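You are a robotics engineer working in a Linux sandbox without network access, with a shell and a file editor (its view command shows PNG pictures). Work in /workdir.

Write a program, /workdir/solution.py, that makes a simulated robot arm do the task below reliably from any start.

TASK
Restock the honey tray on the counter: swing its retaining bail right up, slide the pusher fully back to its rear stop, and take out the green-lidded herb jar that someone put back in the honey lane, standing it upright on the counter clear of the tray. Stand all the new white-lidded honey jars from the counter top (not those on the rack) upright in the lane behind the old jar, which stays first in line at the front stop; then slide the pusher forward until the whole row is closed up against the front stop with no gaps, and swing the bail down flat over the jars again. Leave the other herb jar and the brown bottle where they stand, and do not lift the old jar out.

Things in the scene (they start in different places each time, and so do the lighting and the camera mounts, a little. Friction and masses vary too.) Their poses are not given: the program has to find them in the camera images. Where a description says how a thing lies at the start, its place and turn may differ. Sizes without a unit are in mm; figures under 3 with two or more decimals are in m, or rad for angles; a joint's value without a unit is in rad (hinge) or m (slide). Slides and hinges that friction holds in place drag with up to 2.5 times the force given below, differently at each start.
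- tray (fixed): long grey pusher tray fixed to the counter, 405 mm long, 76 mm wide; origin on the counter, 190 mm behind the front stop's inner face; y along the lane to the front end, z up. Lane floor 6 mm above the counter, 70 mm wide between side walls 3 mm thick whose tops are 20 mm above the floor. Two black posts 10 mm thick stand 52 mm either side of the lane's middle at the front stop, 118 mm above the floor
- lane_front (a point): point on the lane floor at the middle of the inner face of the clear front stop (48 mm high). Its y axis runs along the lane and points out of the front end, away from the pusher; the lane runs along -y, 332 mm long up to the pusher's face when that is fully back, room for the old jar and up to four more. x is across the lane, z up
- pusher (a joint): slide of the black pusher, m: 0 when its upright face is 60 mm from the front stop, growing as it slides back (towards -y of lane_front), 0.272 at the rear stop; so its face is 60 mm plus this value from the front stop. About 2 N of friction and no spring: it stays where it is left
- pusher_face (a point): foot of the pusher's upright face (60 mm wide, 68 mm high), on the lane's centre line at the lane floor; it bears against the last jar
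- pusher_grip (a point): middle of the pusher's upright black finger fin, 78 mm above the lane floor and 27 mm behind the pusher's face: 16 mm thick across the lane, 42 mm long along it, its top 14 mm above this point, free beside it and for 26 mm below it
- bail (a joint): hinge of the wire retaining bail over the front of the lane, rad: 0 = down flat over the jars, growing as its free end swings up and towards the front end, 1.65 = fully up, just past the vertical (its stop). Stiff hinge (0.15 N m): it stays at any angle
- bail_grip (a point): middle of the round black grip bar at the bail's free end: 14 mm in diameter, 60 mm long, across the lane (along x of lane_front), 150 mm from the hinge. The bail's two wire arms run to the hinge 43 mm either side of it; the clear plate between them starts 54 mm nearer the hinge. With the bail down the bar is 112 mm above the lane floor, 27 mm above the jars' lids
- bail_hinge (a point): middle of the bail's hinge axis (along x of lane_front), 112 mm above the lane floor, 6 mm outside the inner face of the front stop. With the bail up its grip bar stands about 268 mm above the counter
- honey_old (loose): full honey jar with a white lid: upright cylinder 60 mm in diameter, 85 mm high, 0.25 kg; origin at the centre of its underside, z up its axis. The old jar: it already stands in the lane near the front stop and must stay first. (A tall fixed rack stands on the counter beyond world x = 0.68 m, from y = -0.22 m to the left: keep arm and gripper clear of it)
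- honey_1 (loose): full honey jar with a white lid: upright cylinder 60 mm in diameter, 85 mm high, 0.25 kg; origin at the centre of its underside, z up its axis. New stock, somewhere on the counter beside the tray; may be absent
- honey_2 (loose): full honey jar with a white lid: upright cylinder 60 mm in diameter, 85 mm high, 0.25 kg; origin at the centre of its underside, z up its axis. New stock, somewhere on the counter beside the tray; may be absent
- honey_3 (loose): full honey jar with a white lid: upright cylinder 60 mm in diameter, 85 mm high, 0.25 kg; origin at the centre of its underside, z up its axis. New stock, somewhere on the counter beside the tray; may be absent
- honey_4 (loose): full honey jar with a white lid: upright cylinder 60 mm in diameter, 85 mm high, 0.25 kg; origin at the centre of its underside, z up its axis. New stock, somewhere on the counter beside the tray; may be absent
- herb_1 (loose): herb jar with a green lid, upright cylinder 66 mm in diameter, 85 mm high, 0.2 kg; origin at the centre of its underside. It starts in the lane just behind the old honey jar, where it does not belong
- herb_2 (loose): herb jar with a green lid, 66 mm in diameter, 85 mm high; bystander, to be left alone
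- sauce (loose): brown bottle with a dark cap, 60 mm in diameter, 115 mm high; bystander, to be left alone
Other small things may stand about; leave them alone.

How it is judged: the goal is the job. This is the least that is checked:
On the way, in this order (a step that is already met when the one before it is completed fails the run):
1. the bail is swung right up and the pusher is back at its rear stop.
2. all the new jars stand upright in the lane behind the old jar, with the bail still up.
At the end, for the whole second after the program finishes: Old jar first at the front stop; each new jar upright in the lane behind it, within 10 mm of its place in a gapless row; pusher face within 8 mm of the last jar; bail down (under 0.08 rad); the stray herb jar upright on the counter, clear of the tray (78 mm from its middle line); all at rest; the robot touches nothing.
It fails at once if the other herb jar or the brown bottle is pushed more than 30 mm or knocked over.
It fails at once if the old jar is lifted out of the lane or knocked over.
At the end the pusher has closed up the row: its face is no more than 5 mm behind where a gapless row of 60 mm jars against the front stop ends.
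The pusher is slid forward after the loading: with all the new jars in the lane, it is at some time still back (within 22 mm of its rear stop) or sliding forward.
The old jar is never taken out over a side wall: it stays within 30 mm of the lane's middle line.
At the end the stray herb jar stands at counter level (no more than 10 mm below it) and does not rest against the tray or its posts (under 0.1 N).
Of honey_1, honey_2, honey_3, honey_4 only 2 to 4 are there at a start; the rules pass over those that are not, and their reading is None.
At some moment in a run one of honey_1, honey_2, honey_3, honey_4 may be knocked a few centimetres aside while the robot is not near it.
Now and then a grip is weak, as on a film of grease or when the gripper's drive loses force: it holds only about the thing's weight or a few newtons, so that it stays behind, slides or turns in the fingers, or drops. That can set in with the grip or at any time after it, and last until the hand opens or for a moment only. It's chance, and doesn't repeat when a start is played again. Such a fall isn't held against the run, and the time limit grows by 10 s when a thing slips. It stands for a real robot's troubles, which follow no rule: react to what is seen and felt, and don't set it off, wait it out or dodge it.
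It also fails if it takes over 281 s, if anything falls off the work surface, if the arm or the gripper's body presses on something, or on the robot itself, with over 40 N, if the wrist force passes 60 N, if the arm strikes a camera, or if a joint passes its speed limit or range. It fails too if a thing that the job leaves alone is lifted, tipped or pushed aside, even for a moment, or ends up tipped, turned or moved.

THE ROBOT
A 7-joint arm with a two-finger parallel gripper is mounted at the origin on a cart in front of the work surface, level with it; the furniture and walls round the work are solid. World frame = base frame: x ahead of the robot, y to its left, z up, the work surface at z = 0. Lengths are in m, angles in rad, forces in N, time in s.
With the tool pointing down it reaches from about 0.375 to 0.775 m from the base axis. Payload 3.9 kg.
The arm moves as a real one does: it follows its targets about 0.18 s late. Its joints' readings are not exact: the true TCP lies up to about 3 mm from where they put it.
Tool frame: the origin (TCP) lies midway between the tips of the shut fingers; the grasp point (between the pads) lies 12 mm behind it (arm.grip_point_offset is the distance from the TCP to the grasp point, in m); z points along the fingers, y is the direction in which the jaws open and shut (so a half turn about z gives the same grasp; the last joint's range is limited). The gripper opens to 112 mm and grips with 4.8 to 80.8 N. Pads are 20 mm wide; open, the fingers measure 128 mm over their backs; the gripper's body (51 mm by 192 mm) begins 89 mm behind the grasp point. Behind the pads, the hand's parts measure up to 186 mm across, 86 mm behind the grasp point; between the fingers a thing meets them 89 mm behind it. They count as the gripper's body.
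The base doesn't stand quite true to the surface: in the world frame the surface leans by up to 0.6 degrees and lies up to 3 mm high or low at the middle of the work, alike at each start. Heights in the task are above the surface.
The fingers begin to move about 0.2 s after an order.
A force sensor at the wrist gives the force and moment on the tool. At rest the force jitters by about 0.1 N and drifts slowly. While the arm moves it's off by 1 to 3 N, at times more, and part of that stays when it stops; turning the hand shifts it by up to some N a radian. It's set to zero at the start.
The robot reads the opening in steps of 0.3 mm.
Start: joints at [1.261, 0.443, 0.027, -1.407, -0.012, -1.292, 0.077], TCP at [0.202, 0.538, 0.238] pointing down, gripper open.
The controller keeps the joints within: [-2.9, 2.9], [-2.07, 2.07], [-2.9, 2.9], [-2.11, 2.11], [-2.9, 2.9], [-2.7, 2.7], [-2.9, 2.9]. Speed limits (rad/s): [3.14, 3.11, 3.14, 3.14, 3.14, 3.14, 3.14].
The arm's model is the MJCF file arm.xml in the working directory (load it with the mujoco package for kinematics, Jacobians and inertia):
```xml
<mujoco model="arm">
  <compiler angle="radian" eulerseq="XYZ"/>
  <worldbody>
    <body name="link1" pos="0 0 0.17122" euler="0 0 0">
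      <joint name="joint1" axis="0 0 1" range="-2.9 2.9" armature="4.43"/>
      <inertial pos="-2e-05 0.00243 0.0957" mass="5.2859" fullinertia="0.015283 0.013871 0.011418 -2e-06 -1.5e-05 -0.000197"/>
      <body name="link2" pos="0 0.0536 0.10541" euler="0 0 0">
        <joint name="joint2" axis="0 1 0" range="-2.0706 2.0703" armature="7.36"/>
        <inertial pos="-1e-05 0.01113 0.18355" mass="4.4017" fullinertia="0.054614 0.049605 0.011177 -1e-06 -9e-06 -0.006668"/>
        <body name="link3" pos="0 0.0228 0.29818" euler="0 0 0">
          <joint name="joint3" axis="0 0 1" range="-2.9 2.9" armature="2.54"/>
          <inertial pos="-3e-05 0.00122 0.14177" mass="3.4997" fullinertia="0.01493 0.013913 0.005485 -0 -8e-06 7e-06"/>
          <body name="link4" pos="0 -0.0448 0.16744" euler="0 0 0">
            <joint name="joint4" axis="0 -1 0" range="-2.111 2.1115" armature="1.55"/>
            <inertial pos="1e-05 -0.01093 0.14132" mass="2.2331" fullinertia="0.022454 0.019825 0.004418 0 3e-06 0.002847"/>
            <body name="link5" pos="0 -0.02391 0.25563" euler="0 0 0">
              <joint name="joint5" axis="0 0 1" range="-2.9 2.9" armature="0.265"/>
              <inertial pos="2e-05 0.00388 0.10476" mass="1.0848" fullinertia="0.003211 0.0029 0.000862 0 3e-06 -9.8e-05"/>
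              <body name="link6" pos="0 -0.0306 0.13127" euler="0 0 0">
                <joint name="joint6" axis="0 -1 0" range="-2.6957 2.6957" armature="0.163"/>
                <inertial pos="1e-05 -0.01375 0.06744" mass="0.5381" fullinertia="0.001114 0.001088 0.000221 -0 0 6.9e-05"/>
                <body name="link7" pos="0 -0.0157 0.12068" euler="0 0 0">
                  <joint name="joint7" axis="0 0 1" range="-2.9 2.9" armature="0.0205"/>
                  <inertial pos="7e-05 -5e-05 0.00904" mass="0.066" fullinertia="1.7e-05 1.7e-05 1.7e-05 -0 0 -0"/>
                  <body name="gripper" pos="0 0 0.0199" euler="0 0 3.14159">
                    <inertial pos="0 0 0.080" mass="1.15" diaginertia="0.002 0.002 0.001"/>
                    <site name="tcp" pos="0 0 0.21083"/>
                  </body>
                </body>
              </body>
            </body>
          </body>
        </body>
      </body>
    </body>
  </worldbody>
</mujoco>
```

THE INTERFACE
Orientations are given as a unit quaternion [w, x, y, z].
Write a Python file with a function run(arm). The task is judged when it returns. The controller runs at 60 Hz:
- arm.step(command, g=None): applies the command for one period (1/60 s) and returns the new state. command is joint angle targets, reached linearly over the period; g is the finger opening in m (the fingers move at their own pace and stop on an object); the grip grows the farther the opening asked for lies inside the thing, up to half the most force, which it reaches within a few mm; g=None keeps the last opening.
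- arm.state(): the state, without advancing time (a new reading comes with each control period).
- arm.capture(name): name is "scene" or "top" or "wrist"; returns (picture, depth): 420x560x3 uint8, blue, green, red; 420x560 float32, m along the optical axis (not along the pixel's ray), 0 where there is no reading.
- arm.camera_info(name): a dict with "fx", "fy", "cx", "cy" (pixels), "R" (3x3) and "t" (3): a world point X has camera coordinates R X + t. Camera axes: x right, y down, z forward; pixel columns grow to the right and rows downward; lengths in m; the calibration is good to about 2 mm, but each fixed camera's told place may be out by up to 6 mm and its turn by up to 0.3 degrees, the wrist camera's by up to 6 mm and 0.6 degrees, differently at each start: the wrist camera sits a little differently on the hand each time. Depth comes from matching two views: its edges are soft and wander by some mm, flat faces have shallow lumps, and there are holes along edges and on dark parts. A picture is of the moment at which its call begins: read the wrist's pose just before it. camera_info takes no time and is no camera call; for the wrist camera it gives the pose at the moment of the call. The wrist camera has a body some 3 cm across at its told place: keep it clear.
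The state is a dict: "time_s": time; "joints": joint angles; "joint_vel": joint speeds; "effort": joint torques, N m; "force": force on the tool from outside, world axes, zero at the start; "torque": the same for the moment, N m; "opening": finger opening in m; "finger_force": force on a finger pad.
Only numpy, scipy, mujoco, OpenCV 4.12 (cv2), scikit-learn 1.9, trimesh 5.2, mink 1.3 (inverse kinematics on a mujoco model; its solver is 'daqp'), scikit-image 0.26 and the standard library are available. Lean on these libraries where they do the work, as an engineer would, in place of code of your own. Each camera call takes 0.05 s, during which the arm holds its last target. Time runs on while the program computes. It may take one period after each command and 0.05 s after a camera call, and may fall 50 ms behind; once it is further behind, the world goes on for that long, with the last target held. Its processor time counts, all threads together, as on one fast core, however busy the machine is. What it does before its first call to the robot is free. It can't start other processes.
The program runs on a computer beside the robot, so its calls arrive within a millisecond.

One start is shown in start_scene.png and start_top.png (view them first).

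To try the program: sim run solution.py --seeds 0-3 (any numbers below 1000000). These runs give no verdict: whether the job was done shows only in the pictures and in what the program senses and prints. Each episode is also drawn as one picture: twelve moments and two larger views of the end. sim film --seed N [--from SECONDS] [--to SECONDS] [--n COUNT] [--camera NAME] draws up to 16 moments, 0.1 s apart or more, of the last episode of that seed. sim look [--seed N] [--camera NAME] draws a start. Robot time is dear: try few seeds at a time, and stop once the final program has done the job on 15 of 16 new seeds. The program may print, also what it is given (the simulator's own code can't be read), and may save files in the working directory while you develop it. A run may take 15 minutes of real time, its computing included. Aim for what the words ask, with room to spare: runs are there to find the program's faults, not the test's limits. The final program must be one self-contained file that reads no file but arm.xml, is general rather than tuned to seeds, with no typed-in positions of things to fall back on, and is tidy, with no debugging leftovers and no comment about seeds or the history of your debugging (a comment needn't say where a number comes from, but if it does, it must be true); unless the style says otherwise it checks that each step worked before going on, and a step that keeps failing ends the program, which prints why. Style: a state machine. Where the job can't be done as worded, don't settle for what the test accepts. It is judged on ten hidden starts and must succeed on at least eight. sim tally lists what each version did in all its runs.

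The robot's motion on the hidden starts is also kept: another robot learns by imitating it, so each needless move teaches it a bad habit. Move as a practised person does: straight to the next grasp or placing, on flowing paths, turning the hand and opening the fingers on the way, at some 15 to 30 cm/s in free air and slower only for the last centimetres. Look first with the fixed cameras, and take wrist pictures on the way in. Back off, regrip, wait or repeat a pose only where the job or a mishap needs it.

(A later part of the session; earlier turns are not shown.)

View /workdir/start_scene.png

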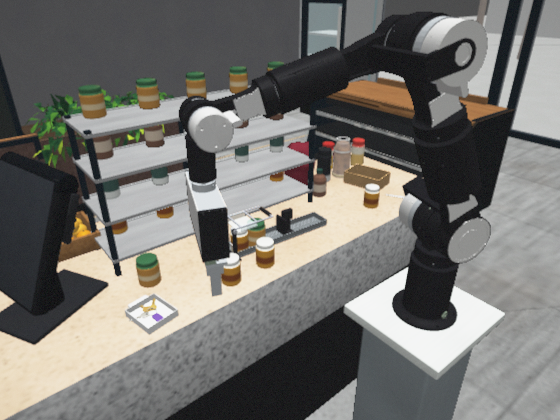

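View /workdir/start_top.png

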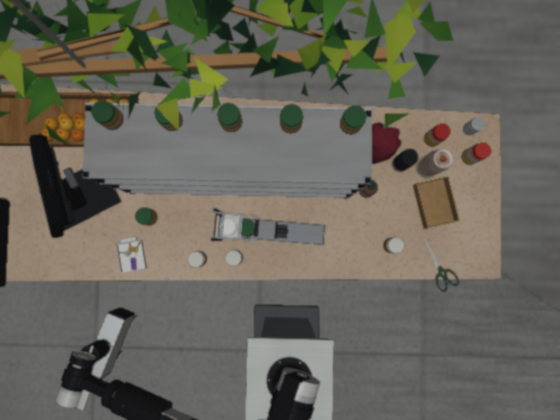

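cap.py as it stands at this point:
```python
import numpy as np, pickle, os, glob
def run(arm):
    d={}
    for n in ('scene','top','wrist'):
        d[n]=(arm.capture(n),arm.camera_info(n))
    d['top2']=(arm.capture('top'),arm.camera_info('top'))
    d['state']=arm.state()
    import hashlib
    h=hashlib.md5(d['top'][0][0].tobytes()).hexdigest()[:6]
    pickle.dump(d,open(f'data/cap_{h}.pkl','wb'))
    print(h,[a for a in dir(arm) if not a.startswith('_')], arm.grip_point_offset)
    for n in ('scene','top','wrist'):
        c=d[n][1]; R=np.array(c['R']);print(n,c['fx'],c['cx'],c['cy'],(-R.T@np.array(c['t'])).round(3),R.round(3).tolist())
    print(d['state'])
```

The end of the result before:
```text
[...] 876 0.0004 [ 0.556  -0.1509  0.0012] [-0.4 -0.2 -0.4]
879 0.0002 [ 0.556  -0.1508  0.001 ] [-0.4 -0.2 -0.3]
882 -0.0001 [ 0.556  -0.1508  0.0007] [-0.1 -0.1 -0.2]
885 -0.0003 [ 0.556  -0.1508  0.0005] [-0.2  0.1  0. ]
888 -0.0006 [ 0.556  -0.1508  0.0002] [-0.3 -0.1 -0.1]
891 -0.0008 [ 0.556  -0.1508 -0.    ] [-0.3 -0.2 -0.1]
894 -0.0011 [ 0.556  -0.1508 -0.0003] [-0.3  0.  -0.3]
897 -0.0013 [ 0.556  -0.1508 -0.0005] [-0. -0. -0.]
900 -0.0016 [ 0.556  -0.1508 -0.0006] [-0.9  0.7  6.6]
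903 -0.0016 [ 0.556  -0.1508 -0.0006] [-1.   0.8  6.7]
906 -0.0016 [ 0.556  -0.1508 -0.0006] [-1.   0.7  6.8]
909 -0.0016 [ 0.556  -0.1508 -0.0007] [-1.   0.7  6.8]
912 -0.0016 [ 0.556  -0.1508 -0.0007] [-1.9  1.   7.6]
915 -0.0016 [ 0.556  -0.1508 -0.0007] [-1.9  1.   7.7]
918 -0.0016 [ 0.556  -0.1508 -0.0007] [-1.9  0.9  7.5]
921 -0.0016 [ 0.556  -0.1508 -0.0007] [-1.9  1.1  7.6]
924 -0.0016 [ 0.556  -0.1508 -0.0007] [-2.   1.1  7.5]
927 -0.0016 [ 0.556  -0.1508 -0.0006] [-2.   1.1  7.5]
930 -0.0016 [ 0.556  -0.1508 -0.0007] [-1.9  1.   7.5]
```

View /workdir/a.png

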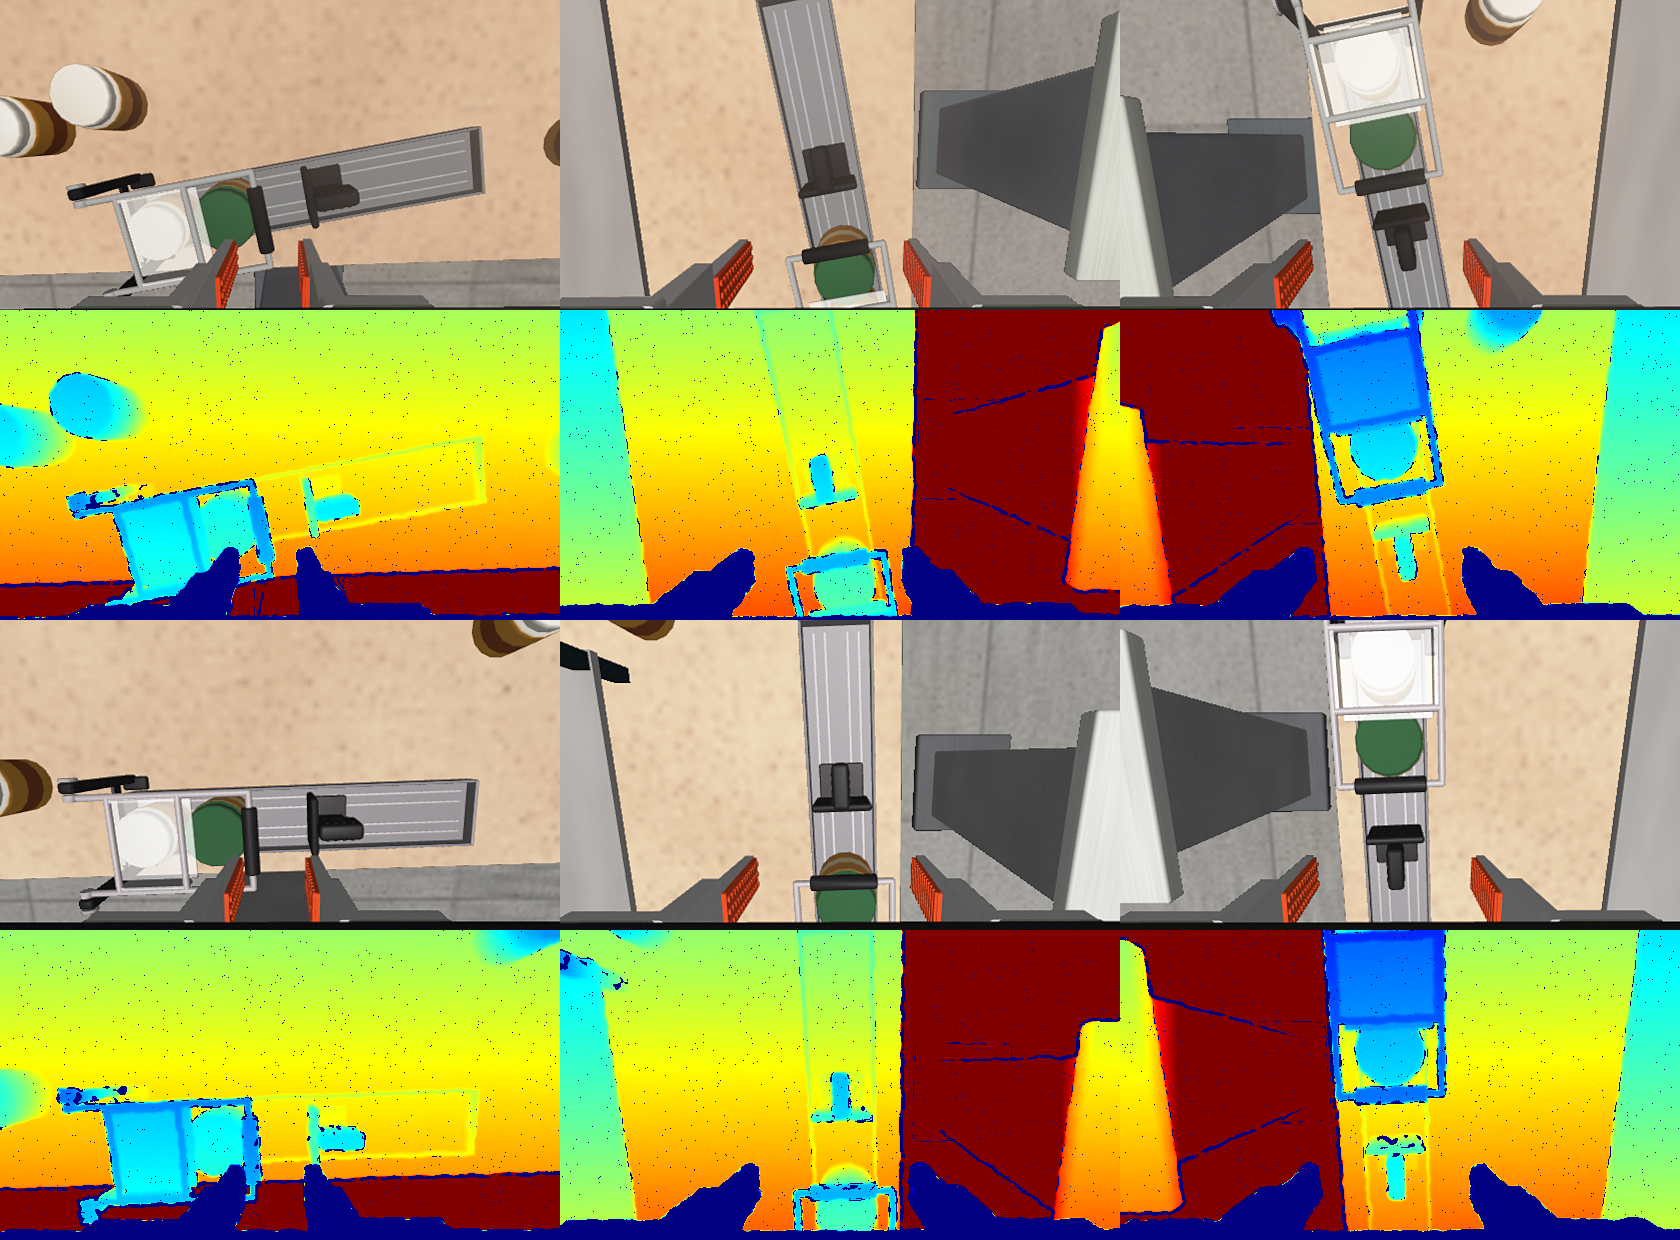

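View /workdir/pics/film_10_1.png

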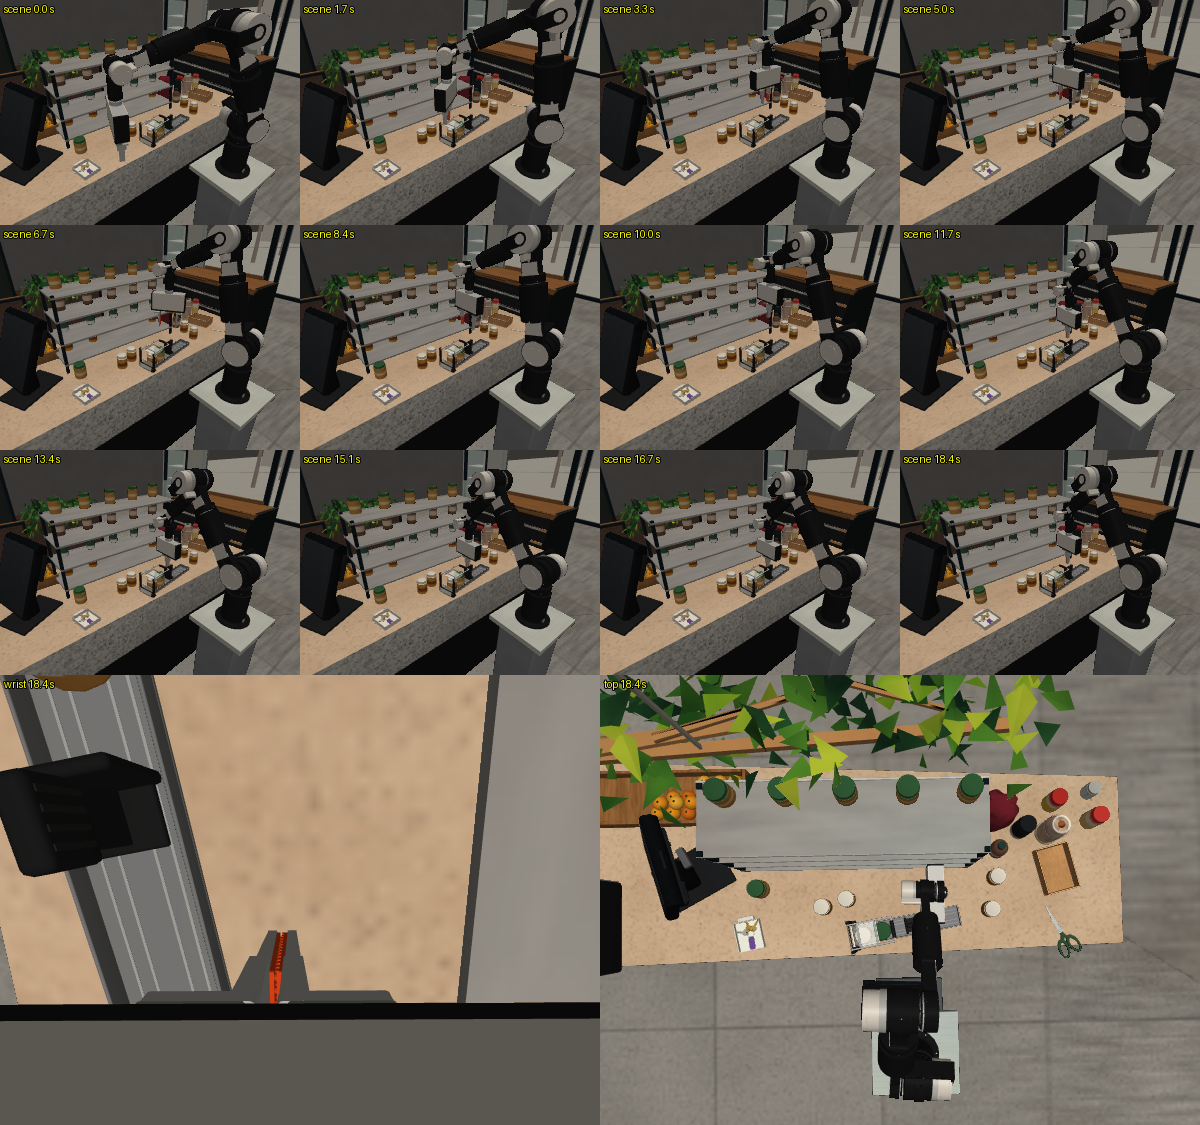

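```bash
cd /workdir; cat > cal.py <<'E'
import pickle,cv2,numpy as np,glob,mujoco
from scipy.optimize import least_squares
from scipy.spatial.transform import Rotation as Rot
np.set_printoptions(precision=2,suppress=True,linewidth=170)
m=mujoco.MjModel.from_xml_path('arm.xml');D=mujoco.MjData(m)
def fk(q):
    D.qpos[:]=q;mujoco.mj_kinematics(m,D);return D.site_xpos[0].copy(),D.site_xmat[0].reshape(3,3).copy()
F=sorted(glob.glob('data/s?.pkl'))+sorted(glob.glob('data/p_*'))
S=[]
for f in F:
    d=pickle.load(open(f,'rb'));(im,dp),z=d['wrist'];p,Rt=fk(d['state']['joints'])
    R=np.array(z['R']);t=np.array(z['t']);Rc=Rt.T@R.T;c=Rt.T@(-R.T@t-p)
    def proj(P,Rc=Rc,c=c,z=z):
        X=(P-c)@Rc;return X[...,:2]/X[...,2:]*z['fx']+[z['cx'],z['cy']]
    big=cv2.resize(im[200:330].astype('float32'),None,fx=3,fy=3,interpolation=cv2.INTER_LINEAR)
    k=(big[...,2]-big[...,1]>.45*big[...,2])&(big[...,2]>60)
    n,lab,st,ce=cv2.connectedComponentsWithStats(k.astype('uint8'))
    H=[]
    for s in(-1,1):
        e=(proj(np.array([0,s*.056,-.03]))-[0,200])*3
        i=min((j for j in range(1,n) if st[j,4]>2000),key=lambda j:np.linalg.norm(ce[j]-e))
        v,u=np.nonzero(lab==i);H.append((np.c_[u,v]+.5)/3-.5+[0,200])
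    v,u=np.mgrid[340:420:3,100:460:4];dd=dp[v,u];X=np.stack([(u-z['cx'])/z['fx']*dd,(v-z['cy'])/z['fy']*dd,dd],-1)[dd>0]
    g=im[270:350].astype(float).mean(2);E=[]
    for u in range(60,500,10):
        col=g[:,u-4:u+5].mean(1);hi=np.median(col[-8:]);lo=col.min();j=np.nonzero(col<(hi+lo)/2)[0][-1]
        E.append((u,270+j+((hi+lo)/2-col[j])/(col[j+1]-col[j])))
    S.append((Rc,c,z,H,X,np.array(E),d))
def res1(x,G,s):
    Rc,c,z,H,X,E,d=s;R2=Rot.from_rotvec(x[3:]).as_matrix()@Rc;c2=c+x[:3]
    def proj(P):
        Y=(P-c2)@R2;return Y[...,:2]/Y[...,2:]*z['fx']+[z['cx'],z['cy']]
    w,h,t,z0,L,bx,bz=G;r=[]
    for sg,P in zip((-1,1),H):
        C=proj(np.array([[w,sg*h,-z0],[w,sg*(h+t),-z0],[w,sg*(h+t),-L],[-w,sg*(h+t),-L],[-w,sg*h,-L],[-w,sg*h,-z0]]))
        for a,b in((1,2),(2,3),(4,5),(5,0)):
            e=C[b]-C[a];n=np.array([e[1],-e[0]])/np.hypot(*e);n*=np.sign(n@(C[a]-C.mean(0)))
            r.append((np.sort((P-C[a])@n)[-25:].mean())/.4)
    Y=X@R2.T+c2;A=np.c_[np.ones(len(Y)),Y[:,1:]-Y[:,1:].mean(0)];k=np.linalg.lstsq(A,Y[:,0],rcond=None)[0]
    r+=[(k[0]-bx)/.0002,k[1]/.002,k[2]/.004]
    ray=np.c_[(E-[z['cx'],z['cy']])/z['fx'],np.ones(len(E))]@R2.T;Q=c2+ray*((bx-c2[0])/ray[:,:1]);k=np.polyfit(Q[:,1],Q[:,2],1)
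    r+=[(k[1]+bz)/.0003,k[0]/.002]
    return np.r_[r,x[:3]/.004,x[3:]/.005]
G0=np.array([.01,.056,.0025,.001,.055,.0255,.11])
def res(y): return np.concatenate([res1(y[7+6*i:13+6*i],y[:7],s) for i,s in enumerate(S)]+[(y[:7]-G0)/[.002,.0002,.002,.002,.01,.001,.01]])
o=least_squares(res,np.r_[G0,np.zeros(6*len(S))],x_scale=.001,max_nfev=15)
print(o.x[:7]*1000)
for i,s in enumerate(S):
    x=o.x[7+6*i:13+6*i];print(x*1000,res1(x,o.x[:7],s)[:13])
    if 'views' in s[6]:
      for (im,dp),z,st in s[6]['views']:
        p,Rt=fk(st['joints']);R2=Rt@Rot.from_rotvec(x[3:]).as_matrix()@s[0];c2=p+Rt@(s[1]+x[:3]);v,u=np.mgrid[:420,:560]
        W=np.stack([(u-z['cx'])/z['fx']*dp,(v-z['cy'])/z['fy']*dp,dp],-1)@R2.T+c2
        P=W[(dp>0)&(abs(W[...,2])<.015)&(im[...,2]>1.15*im[...,0])]
        for _ in range(4):
            A=np.c_[P[:,:2]-[.56,-.1],np.ones(len(P))];c=np.linalg.lstsq(A,P[:,2],rcond=None)[0];r=A@c-P[:,2];P=P[abs(r)<2.5*r.std()]
        f=im.astype(float);g=(f[...,1]>1.25*f[...,2])&(dp>0)
        dk=(f.max(2)<75)&(dp>.21)&(abs(W[...,2]-.095)<.01)&(W[...,0]<.6)&(W[...,1]<np.median(W[g][:,1])-.07) if g.any() else g
        print('   plane',c*1000,'fin',W[dk].mean(0)*1000, (c2+R.T@0 if 0 else np.linalg.norm(-np.array(z['R']).T@z['t']-p-Rt@s[1])*1000))
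E
python3 cal.py
```

```text
[  7.44  55.98   6.27   2.38  46.4   27.01 116.2 ]
[ 4.22 -1.96  1.37 -7.42  1.37  3.96] [-0.32 -1.04 -1.7  -0.12  0.67  0.85  1.13  0.34 -0.35 -0.29 -1.36 -0.31  0.79]
[ 3.32  4.86  0.65 -1.63  1.12  3.72] [ 0.44  0.13 -0.62  0.56 -0.77 -0.43 -0.53 -1.2  -0.46 -0.24 -1.18 -0.04  0.7 ]
[ 5.45 -0.22 -0.93  2.59 -0.62 -4.63] [-0.23 -0.62 -1.5   0.11 -0.01  0.09  0.06 -0.26 -0.37  0.11 -1.23 -0.34  0.02]
[ 0.47  0.07  2.38 -4.17  2.23  1.3 ] [ 0.13 -0.99 -1.25  0.1   0.68  0.6   1.31  0.18 -0.01 -0.06 -1.64 -0.52  0.55]
[-0.35  0.12 -4.79 -4.9  -0.23  4.66] [ 0.02 -0.49 -0.83  0.01  0.3  -0.12  0.29 -0.24 -0.2  -0.16 -1.26 -0.25  0.45]
[ -1.4   -1.05  -1.93  -0.09 -17.14  -3.98] [-2.06  0.55  1.57 -0.76 -0.73  2.05  4.11 -0.42  2.56 -0.2  13.94  2.15  0.07]
[ 1.05 -1.55  4.17 -3.82  3.16  2.49] [-0.02 -0.76 -1.31  0.25  1.09  1.02  1.77  0.48 -0.28  0.   -1.6  -0.26  0.58]
[0.73 2.66 1.2  0.09 3.58 5.24] [ 0.08  0.41 -0.52  0.71 -0.06 -0.12  0.07 -0.57 -0.44  0.21 -1.24  0.11  0.33]
[ 3.25  4.86  0.62 -1.61  1.73  3.74] [ 0.57  0.05 -0.69  0.57 -0.72 -0.45 -0.62 -1.16 -0.58 -0.17 -1.74 -0.12  0.69]
   plane [-6.31 -0.9  -2.82] fin [475.25   9.41  94.1 ] 0.01117104629989645
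   plane [-5.2  -0.97 -2.25] fin [476.68   6.78  94.36] 0.006632229283682896
   plane [-2.29 -3.15 -1.53] fin [472.48   3.92  95.05] 0.012935321661052523
   plane [-7.41 -3.57 -1.98] fin [473.47  10.71  94.71] 0.018373521062431182
   plane [-6.56 -4.32 -1.46] fin [nan nan nan] 0.004688195859663958
[ 0.53  0.02  2.41 -4.31  1.65  1.16] [-0.01 -0.91 -1.17  0.09  0.6   0.64  1.38  0.17  0.13 -0.15 -1.03 -0.44  0.58]
   plane [-6.16 -1.57 -0.11] fin [445.6  -75.45  96.03] 0.02217919588845465
   plane [-4.84 -1.7   0.44] fin [447.2  -80.18  95.92] 0.021482924886685725
   plane [-1.95 -3.63  0.96] fin [443.86 -80.32  96.21] 0.028026644144667205
   plane [-6.58 -4.49  0.56] fin [444.04 -75.42  97.17] 0.024844662220122556
   plane [-5.8  -4.94 -0.06] fin [nan nan nan] 0.02375602494622925
/workdir/cal.py:59: RuntimeWarning: Mean of empty slice.
  print('   plane',c*1000,'fin',W[dk].mean(0)*1000, (c2+R.T@0 if 0 else np.linalg.norm(-np.array(z['R']).T@z['t']-p-Rt@s[1])*1000))
numpy/_core/_methods.py:136: RuntimeWarning: invalid value encountered in divide
  ret = um.true_divide(
```

```bash
cd /workdir; cat > v5.py <<'E'
import pickle,cv2,numpy as np,glob
rows=[]
for f in sorted(glob.glob('data/p_*')):
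    d=pickle.load(open(f,'rb'))
    im=d['views'][1][0][0]
    rows.append(cv2.resize(im[115:305,40:510],None,fx=3.4,fy=3.4,interpolation=cv2.INTER_CUBIC))
    print(im[60,300],im[200,400],im[225,150],im[215,225],im[215,255])
cv2.imwrite('a.png',np.vstack(rows))
for i in range(8):
    d=pickle.load(open(f'data/s{i}.pkl','rb'));im=d['top'][0][0];print(np.median(im[200:270,140:420].reshape(-1,3),0),d['wrist'][0][0][170,480])
E
python3 v5.py; cat > cap.py <<'E'
import numpy as np, pickle, hashlib
def run(arm):
    d={n:(arm.capture(n),arm.camera_info(n)) for n in('top','wrist')}
    d['state']=arm.state()
    h=hashlib.md5(d['top'][0][0].tobytes()).hexdigest()[:6]
    pickle.dump(d,open(f'data/cap_{h}.pkl','wb'));print('H',h)
E
sim run cap.py --seeds 8-31 | awk '/^seed/{s=$2+0} /H /{system("mv data/cap_"$2".pkl data/s"s".pkl")}'; ls data
```

View /workdir/a.png

```text
[151 182 219] [131 134 138] [225 231 235] [66 98 62] [37 40 42]
[150 181 214] [154 150 155] [237 240 241] [ 65 101  56] [30 28 31]
[122. 142. 160.] [162 187 213]
[116. 140. 159.] [178 215 238]
[121. 141. 161.] [165 194 221]
[123. 141. 159.] [190 222 240]
[114. 130. 146.] [195 222 240]
[116. 130. 143.] [210 228 244]
[111. 126. 141.] [192 219 241]
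[114. 130. 147.] [178 207 231]
p_4a806c.pkl
p_6c9162.pkl
s0.pkl
s1.pkl
s10.pkl
s11.pkl
s12.pkl
s13.pkl
s14.pkl
s15.pkl
s16.pkl
s17.pkl
s18.pkl
s19.pkl
s2.pkl
s20.pkl
s21.pkl
s22.pkl
s23.pkl
s24.pkl
s25.pkl
s26.pkl
s27.pkl
s28.pkl
s29.pkl
s3.pkl
s30.pkl
s31.pkl
s4.pkl
s5.pkl
s6.pkl
s7.pkl
s8.pkl
s9.pkl
```

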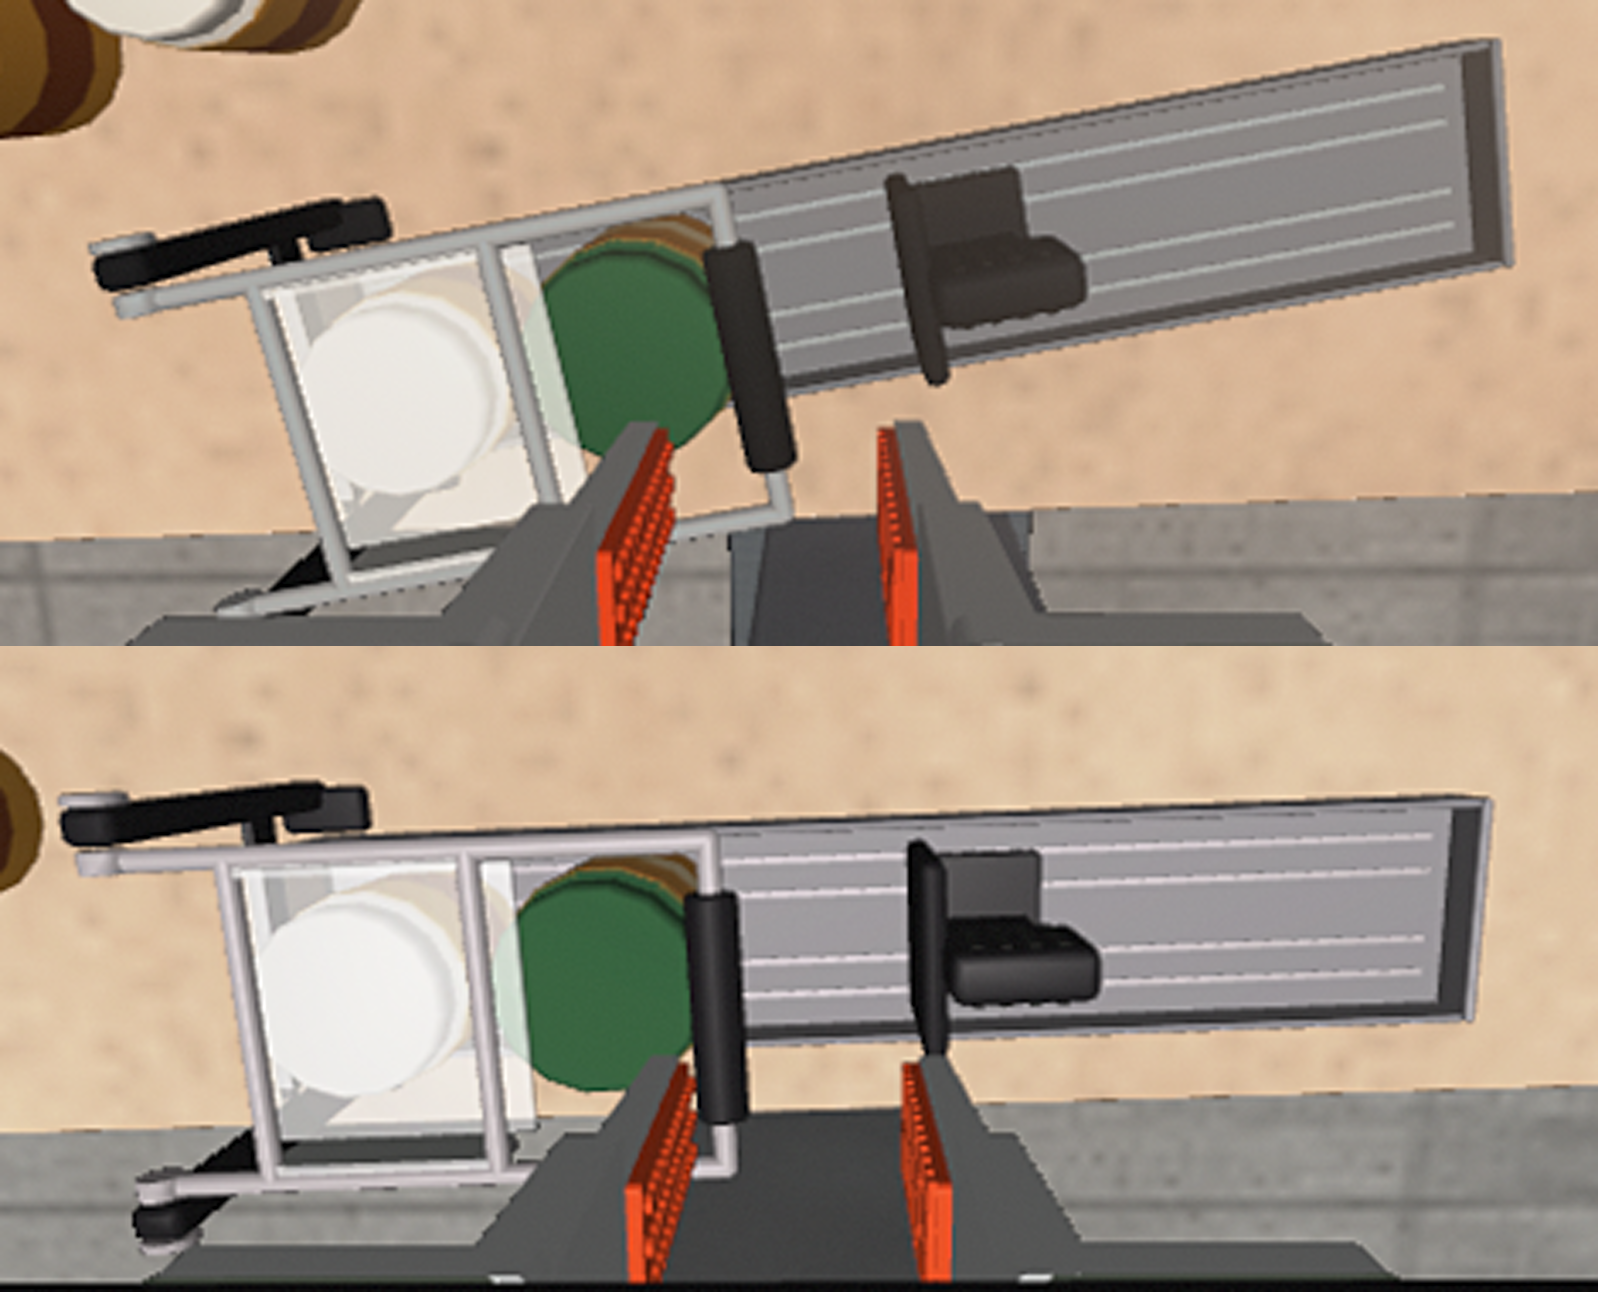

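```bash
cd /workdir; cat > cal2.py <<'E'
exec(open('cal.py').read().split('def res1')[0].replace("'data/s?.pkl'","'data/s*.pkl'"))
def res1(x,G,s):
    Rc,c,z,H,X,E,d=s;R2=Rot.from_rotvec(x[3:]).as_matrix()@Rc;c2=c+x[:3]
    def proj(P):
        Y=(P-c2)@R2;return Y[...,:2]/Y[...,2:]*z['fx']+[z['cx'],z['cy']]
    w,w2,h,t,z0,L,bx,bz,t2=G;r=[]
    for sg,P in zip((-1,1),H):
        C=proj(np.array([[w,sg*h,-z0],[w,sg*(h+t),-z0],[w2,sg*(h+t2),-L],[-w2,sg*(h+t2),-L],[-w2,sg*h,-L],[-w,sg*h,-z0]]))
        for a,b in((1,2),(2,3),(4,5),(5,0),(0,1)):
            e=C[b]-C[a];n=np.array([e[1],-e[0]])/np.hypot(*e);n*=np.sign(n@(C[a]-C.mean(0)))
            r.append((np.sort((P-C[a])@n)[-20:].mean())/.4)
    ray=np.c_[(E-[z['cx'],z['cy']])/z['fx'],np.ones(len(E))]@R2.T;Q=c2+ray*((bx-c2[0])/ray[:,:1]);k=np.polyfit(Q[:,1],Q[:,2],1)
    r+=[(k[1]+bz)/.0003,k[0]/.002]
    return np.r_[r,x[:3]/.003,x[3:]/.0035]
G0=np.array([.009,.01,.056,.0025,.001,.055,.0255,.11,.0025]);n=9
def res(y): return np.concatenate([res1(y[n+6*i:n+6+6*i],y[:n],s) for i,s in enumerate(S)]+[(y[:n]-G0)/[.002,.002,.0002,.002,.002,.01,.001,.01,.002]])
sp=np.zeros((18*len(S)+n,n+6*len(S)));sp[:,:n]=1
for i in range(len(S)):sp[18*i:18*i+18,n+6*i:n+6*i+6]=1
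o=least_squares(res,np.r_[G0,np.zeros(6*len(S))],x_scale=.001,max_nfev=25,jac_sparsity=sp,diff_step=None)
print(o.x[:n]*1000);X=o.x[n:].reshape(-1,6);print(X.mean(0)*1000,X.std(0)*1000)
Rr=np.array([res1(x,o.x[:n],s)[:12] for x,s in zip(X,S)]);print(Rr.mean(0),Rr.std(0))
print(X*1000)
E
python3 cal2.py; cat > v6.py <<'E'
import pickle,cv2,numpy as np
r=[cv2.resize(pickle.load(open(f'data/s{i}.pkl','rb'))['top'][0][0][165:295,100:440],None,fx=1.55,fy=1.55) for i in range(8,32)]
cv2.imwrite('a.png',np.vstack([np.hstack(r[i:i+3]) for i in range(0,24,3)]))
E
python3 v6.py
```

View /workdir/a.png

```text
[  8.84   9.54  55.99   2.57   2.98  46.13  25.62 117.9    6.67]
[-0.08  1.34  0.13  0.63 -0.15  1.89] [2.49 2.73 2.39 3.92 4.16 4.09]
[-0.86 -0.24 -0.94  0.01 -0.96  0.74  0.25  1.08 -0.21  1.11 -0.   -0.27] [0.28 0.76 1.41 0.3  3.42 0.94 0.69 0.74 0.52 1.33 0.38 1.07]
[[ 2.36 -1.35  0.7  -4.86  0.12  5.75]
 [ 1.32  5.06 -0.09 -0.88  1.52  4.7 ]
 [ 2.53  4.71 -3.83 -2.25 -1.11  4.97]
 [ 3.8  -0.89 -3.22  3.87 -0.57 -1.7 ]
 [-2.76  1.03  3.19 -1.95  0.35  0.04]
 [ 0.05 -2.16  2.14  2.66 -4.98 -1.16]
 [ 1.91 -0.79  0.25 -1.93 -1.16  1.09]
 [-2.62  6.56  2.78 -0.25  7.86  2.82]
 [ 2.    1.82  2.2   1.82  3.38 -1.33]
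 [-4.08  1.99  3.41  4.12 -1.37 -4.2 ]
 [ 2.64 -0.14  3.2   1.17  0.15 -2.55]
 [-0.59  8.08 -0.49 18.18 15.34 12.12]
 [ 3.51 -0.02 -1.58  3.23 -1.52 -3.47]
 [-1.38  0.49  1.17 -1.99  3.5   3.7 ]
 [-2.47  0.87  0.97  2.77 -1.81  1.6 ]
 [ 1.67  0.12 -2.46 -0.4  -4.58  4.88]
 [ 0.31  0.34  3.89  2.69  1.89 -2.03]
 [-5.11  5.61 -2.2  -1.5  -3.83  5.71]
 [ 2.11  4.62 -0.04 -2.95 -3.73  6.09]
 [ 3.26  2.01  0.57 -0.12  2.84 -2.27]
 [-0.57 -2.64 -2.87  2.74 -4.5   1.59]
 [-2.51  3.67 -2.47  2.3  -8.17  0.51]
 [ 2.55  0.23  2.13 -3.29 -1.69  8.33]
 [-1.21  0.58  1.65 -2.02  0.58  3.06]
 [ 3.09  0.66 -2.96 -2.78 -6.03  4.47]
 [-3.79 -3.78 -0.14  3.89 -0.35 -6.78]
 [-2.28  0.68 -5.62 -2.52  1.37  6.28]
 [-4.83 -0.72 -3.08  1.23 -2.42 -2.99]
 [-0.69 -1.06  3.48 -1.76  1.47  4.17]
 [-1.16  2.72  0.44  0.25  3.68  5.77]
 [ 0.45  3.11  0.52  4.1   0.67 -3.6 ]
 [-0.24 -1.65  1.17  0.75 -4.05  0.92]
 [ 1.31  5.05 -0.09 -0.93  1.6   4.68]
 [-1.22  0.58  1.66 -1.95  0.61  3.1 ]]
```

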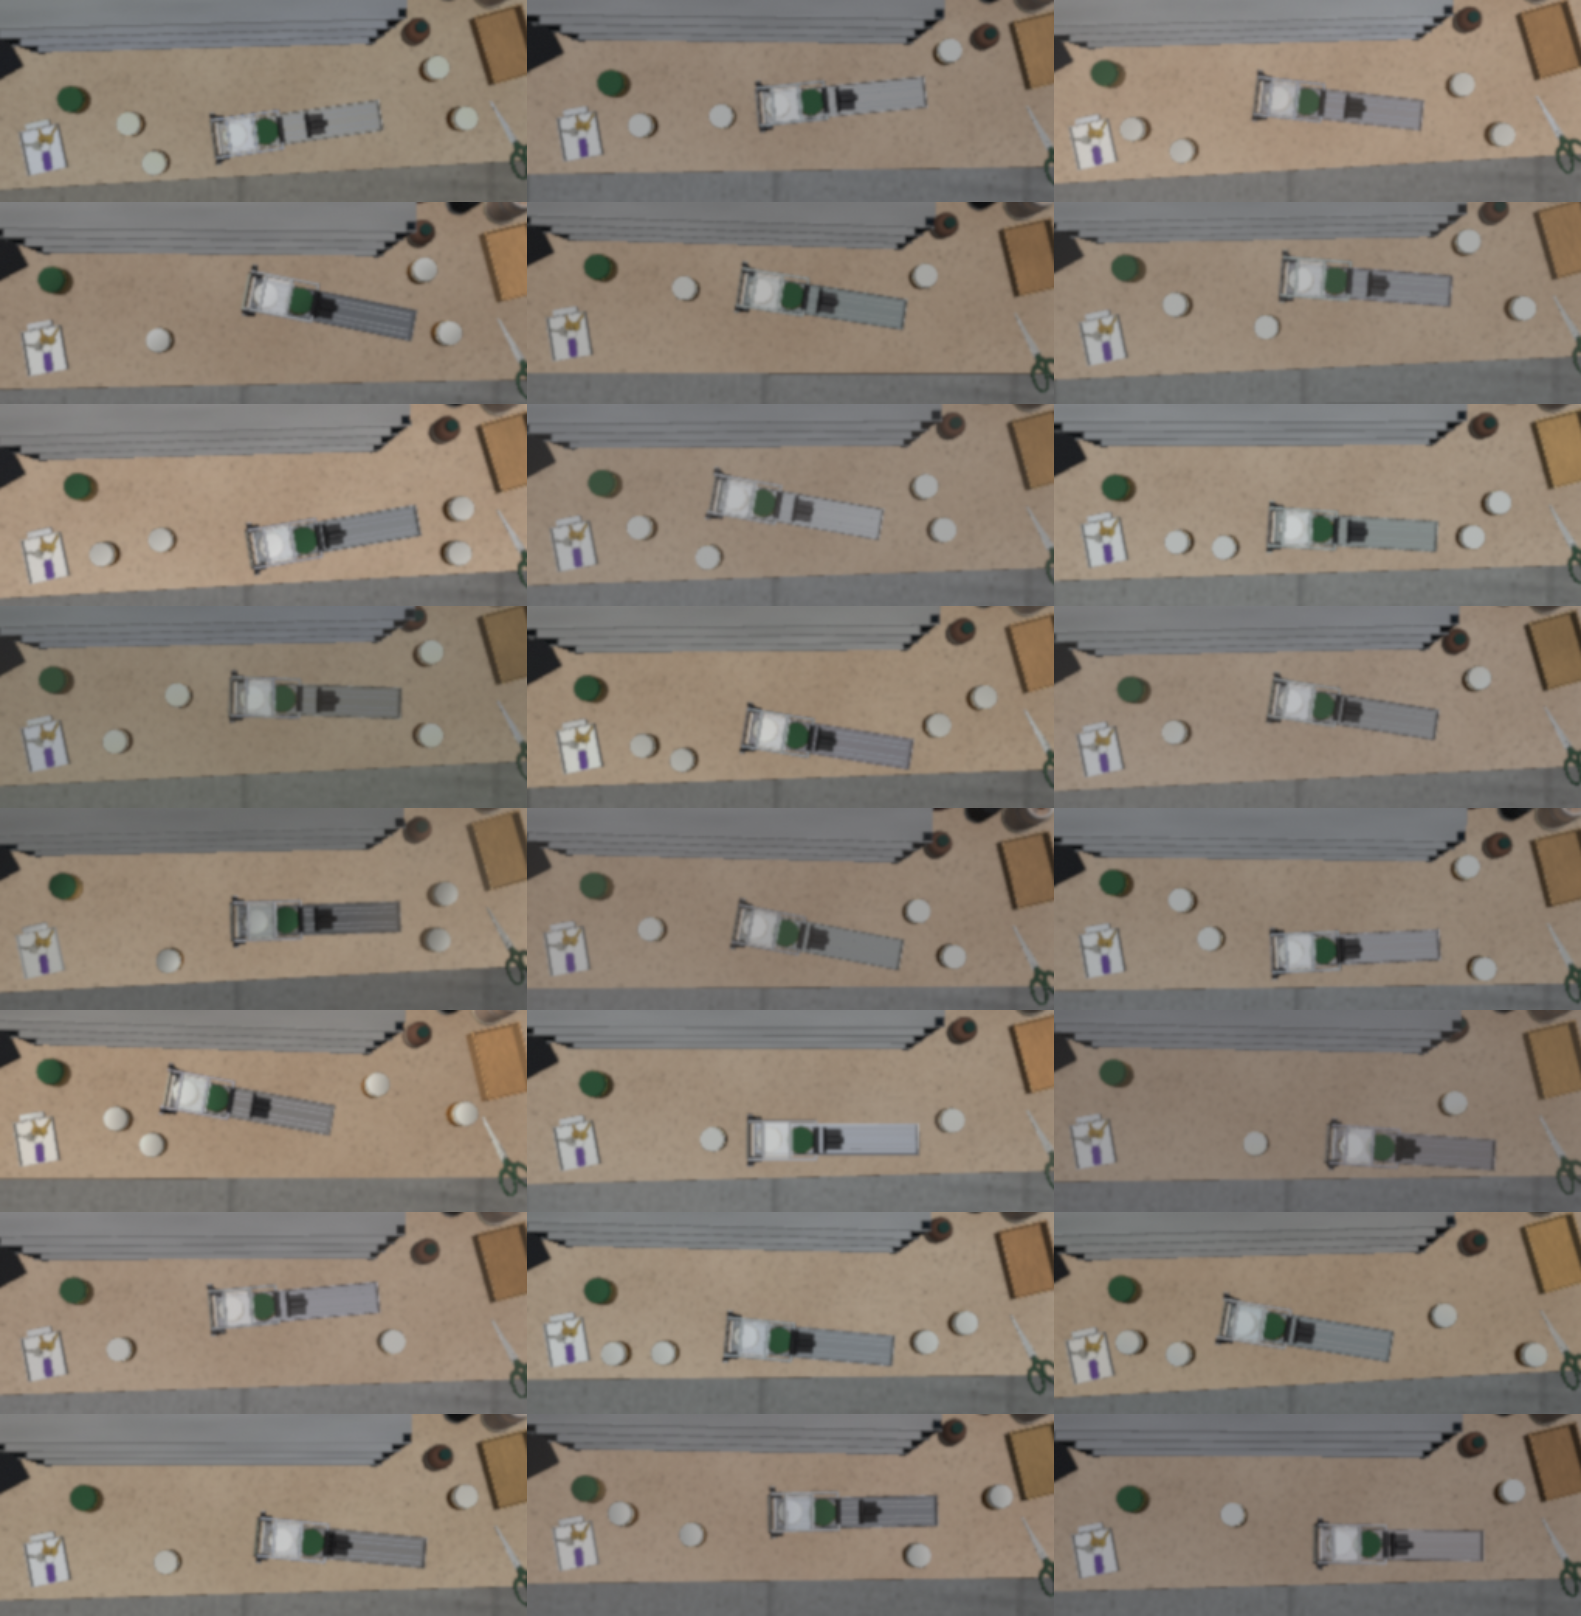

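```bash
cd /workdir; cat > v7.py <<'E'
import pickle,cv2,numpy as np
r=[]
for i in (19,15,24,28,17,25,20,5):
    im=pickle.load(open(f'data/s{i}.pkl','rb'))['wrist'][0][0][215:330,110:450]
    f=im.astype('float32');k=(f[...,2]-f[...,1])/(f[...,2]+10)
    r.append(cv2.resize(np.hstack([im,cv2.applyColorMap(np.clip(k/.8*255,0,255).astype('uint8'),cv2.COLORMAP_JET)]),None,fx=1.8,fy=1.8))
cv2.imwrite('a.png',np.vstack(r))
E
python3 v7.py
```

View /workdir/a.png

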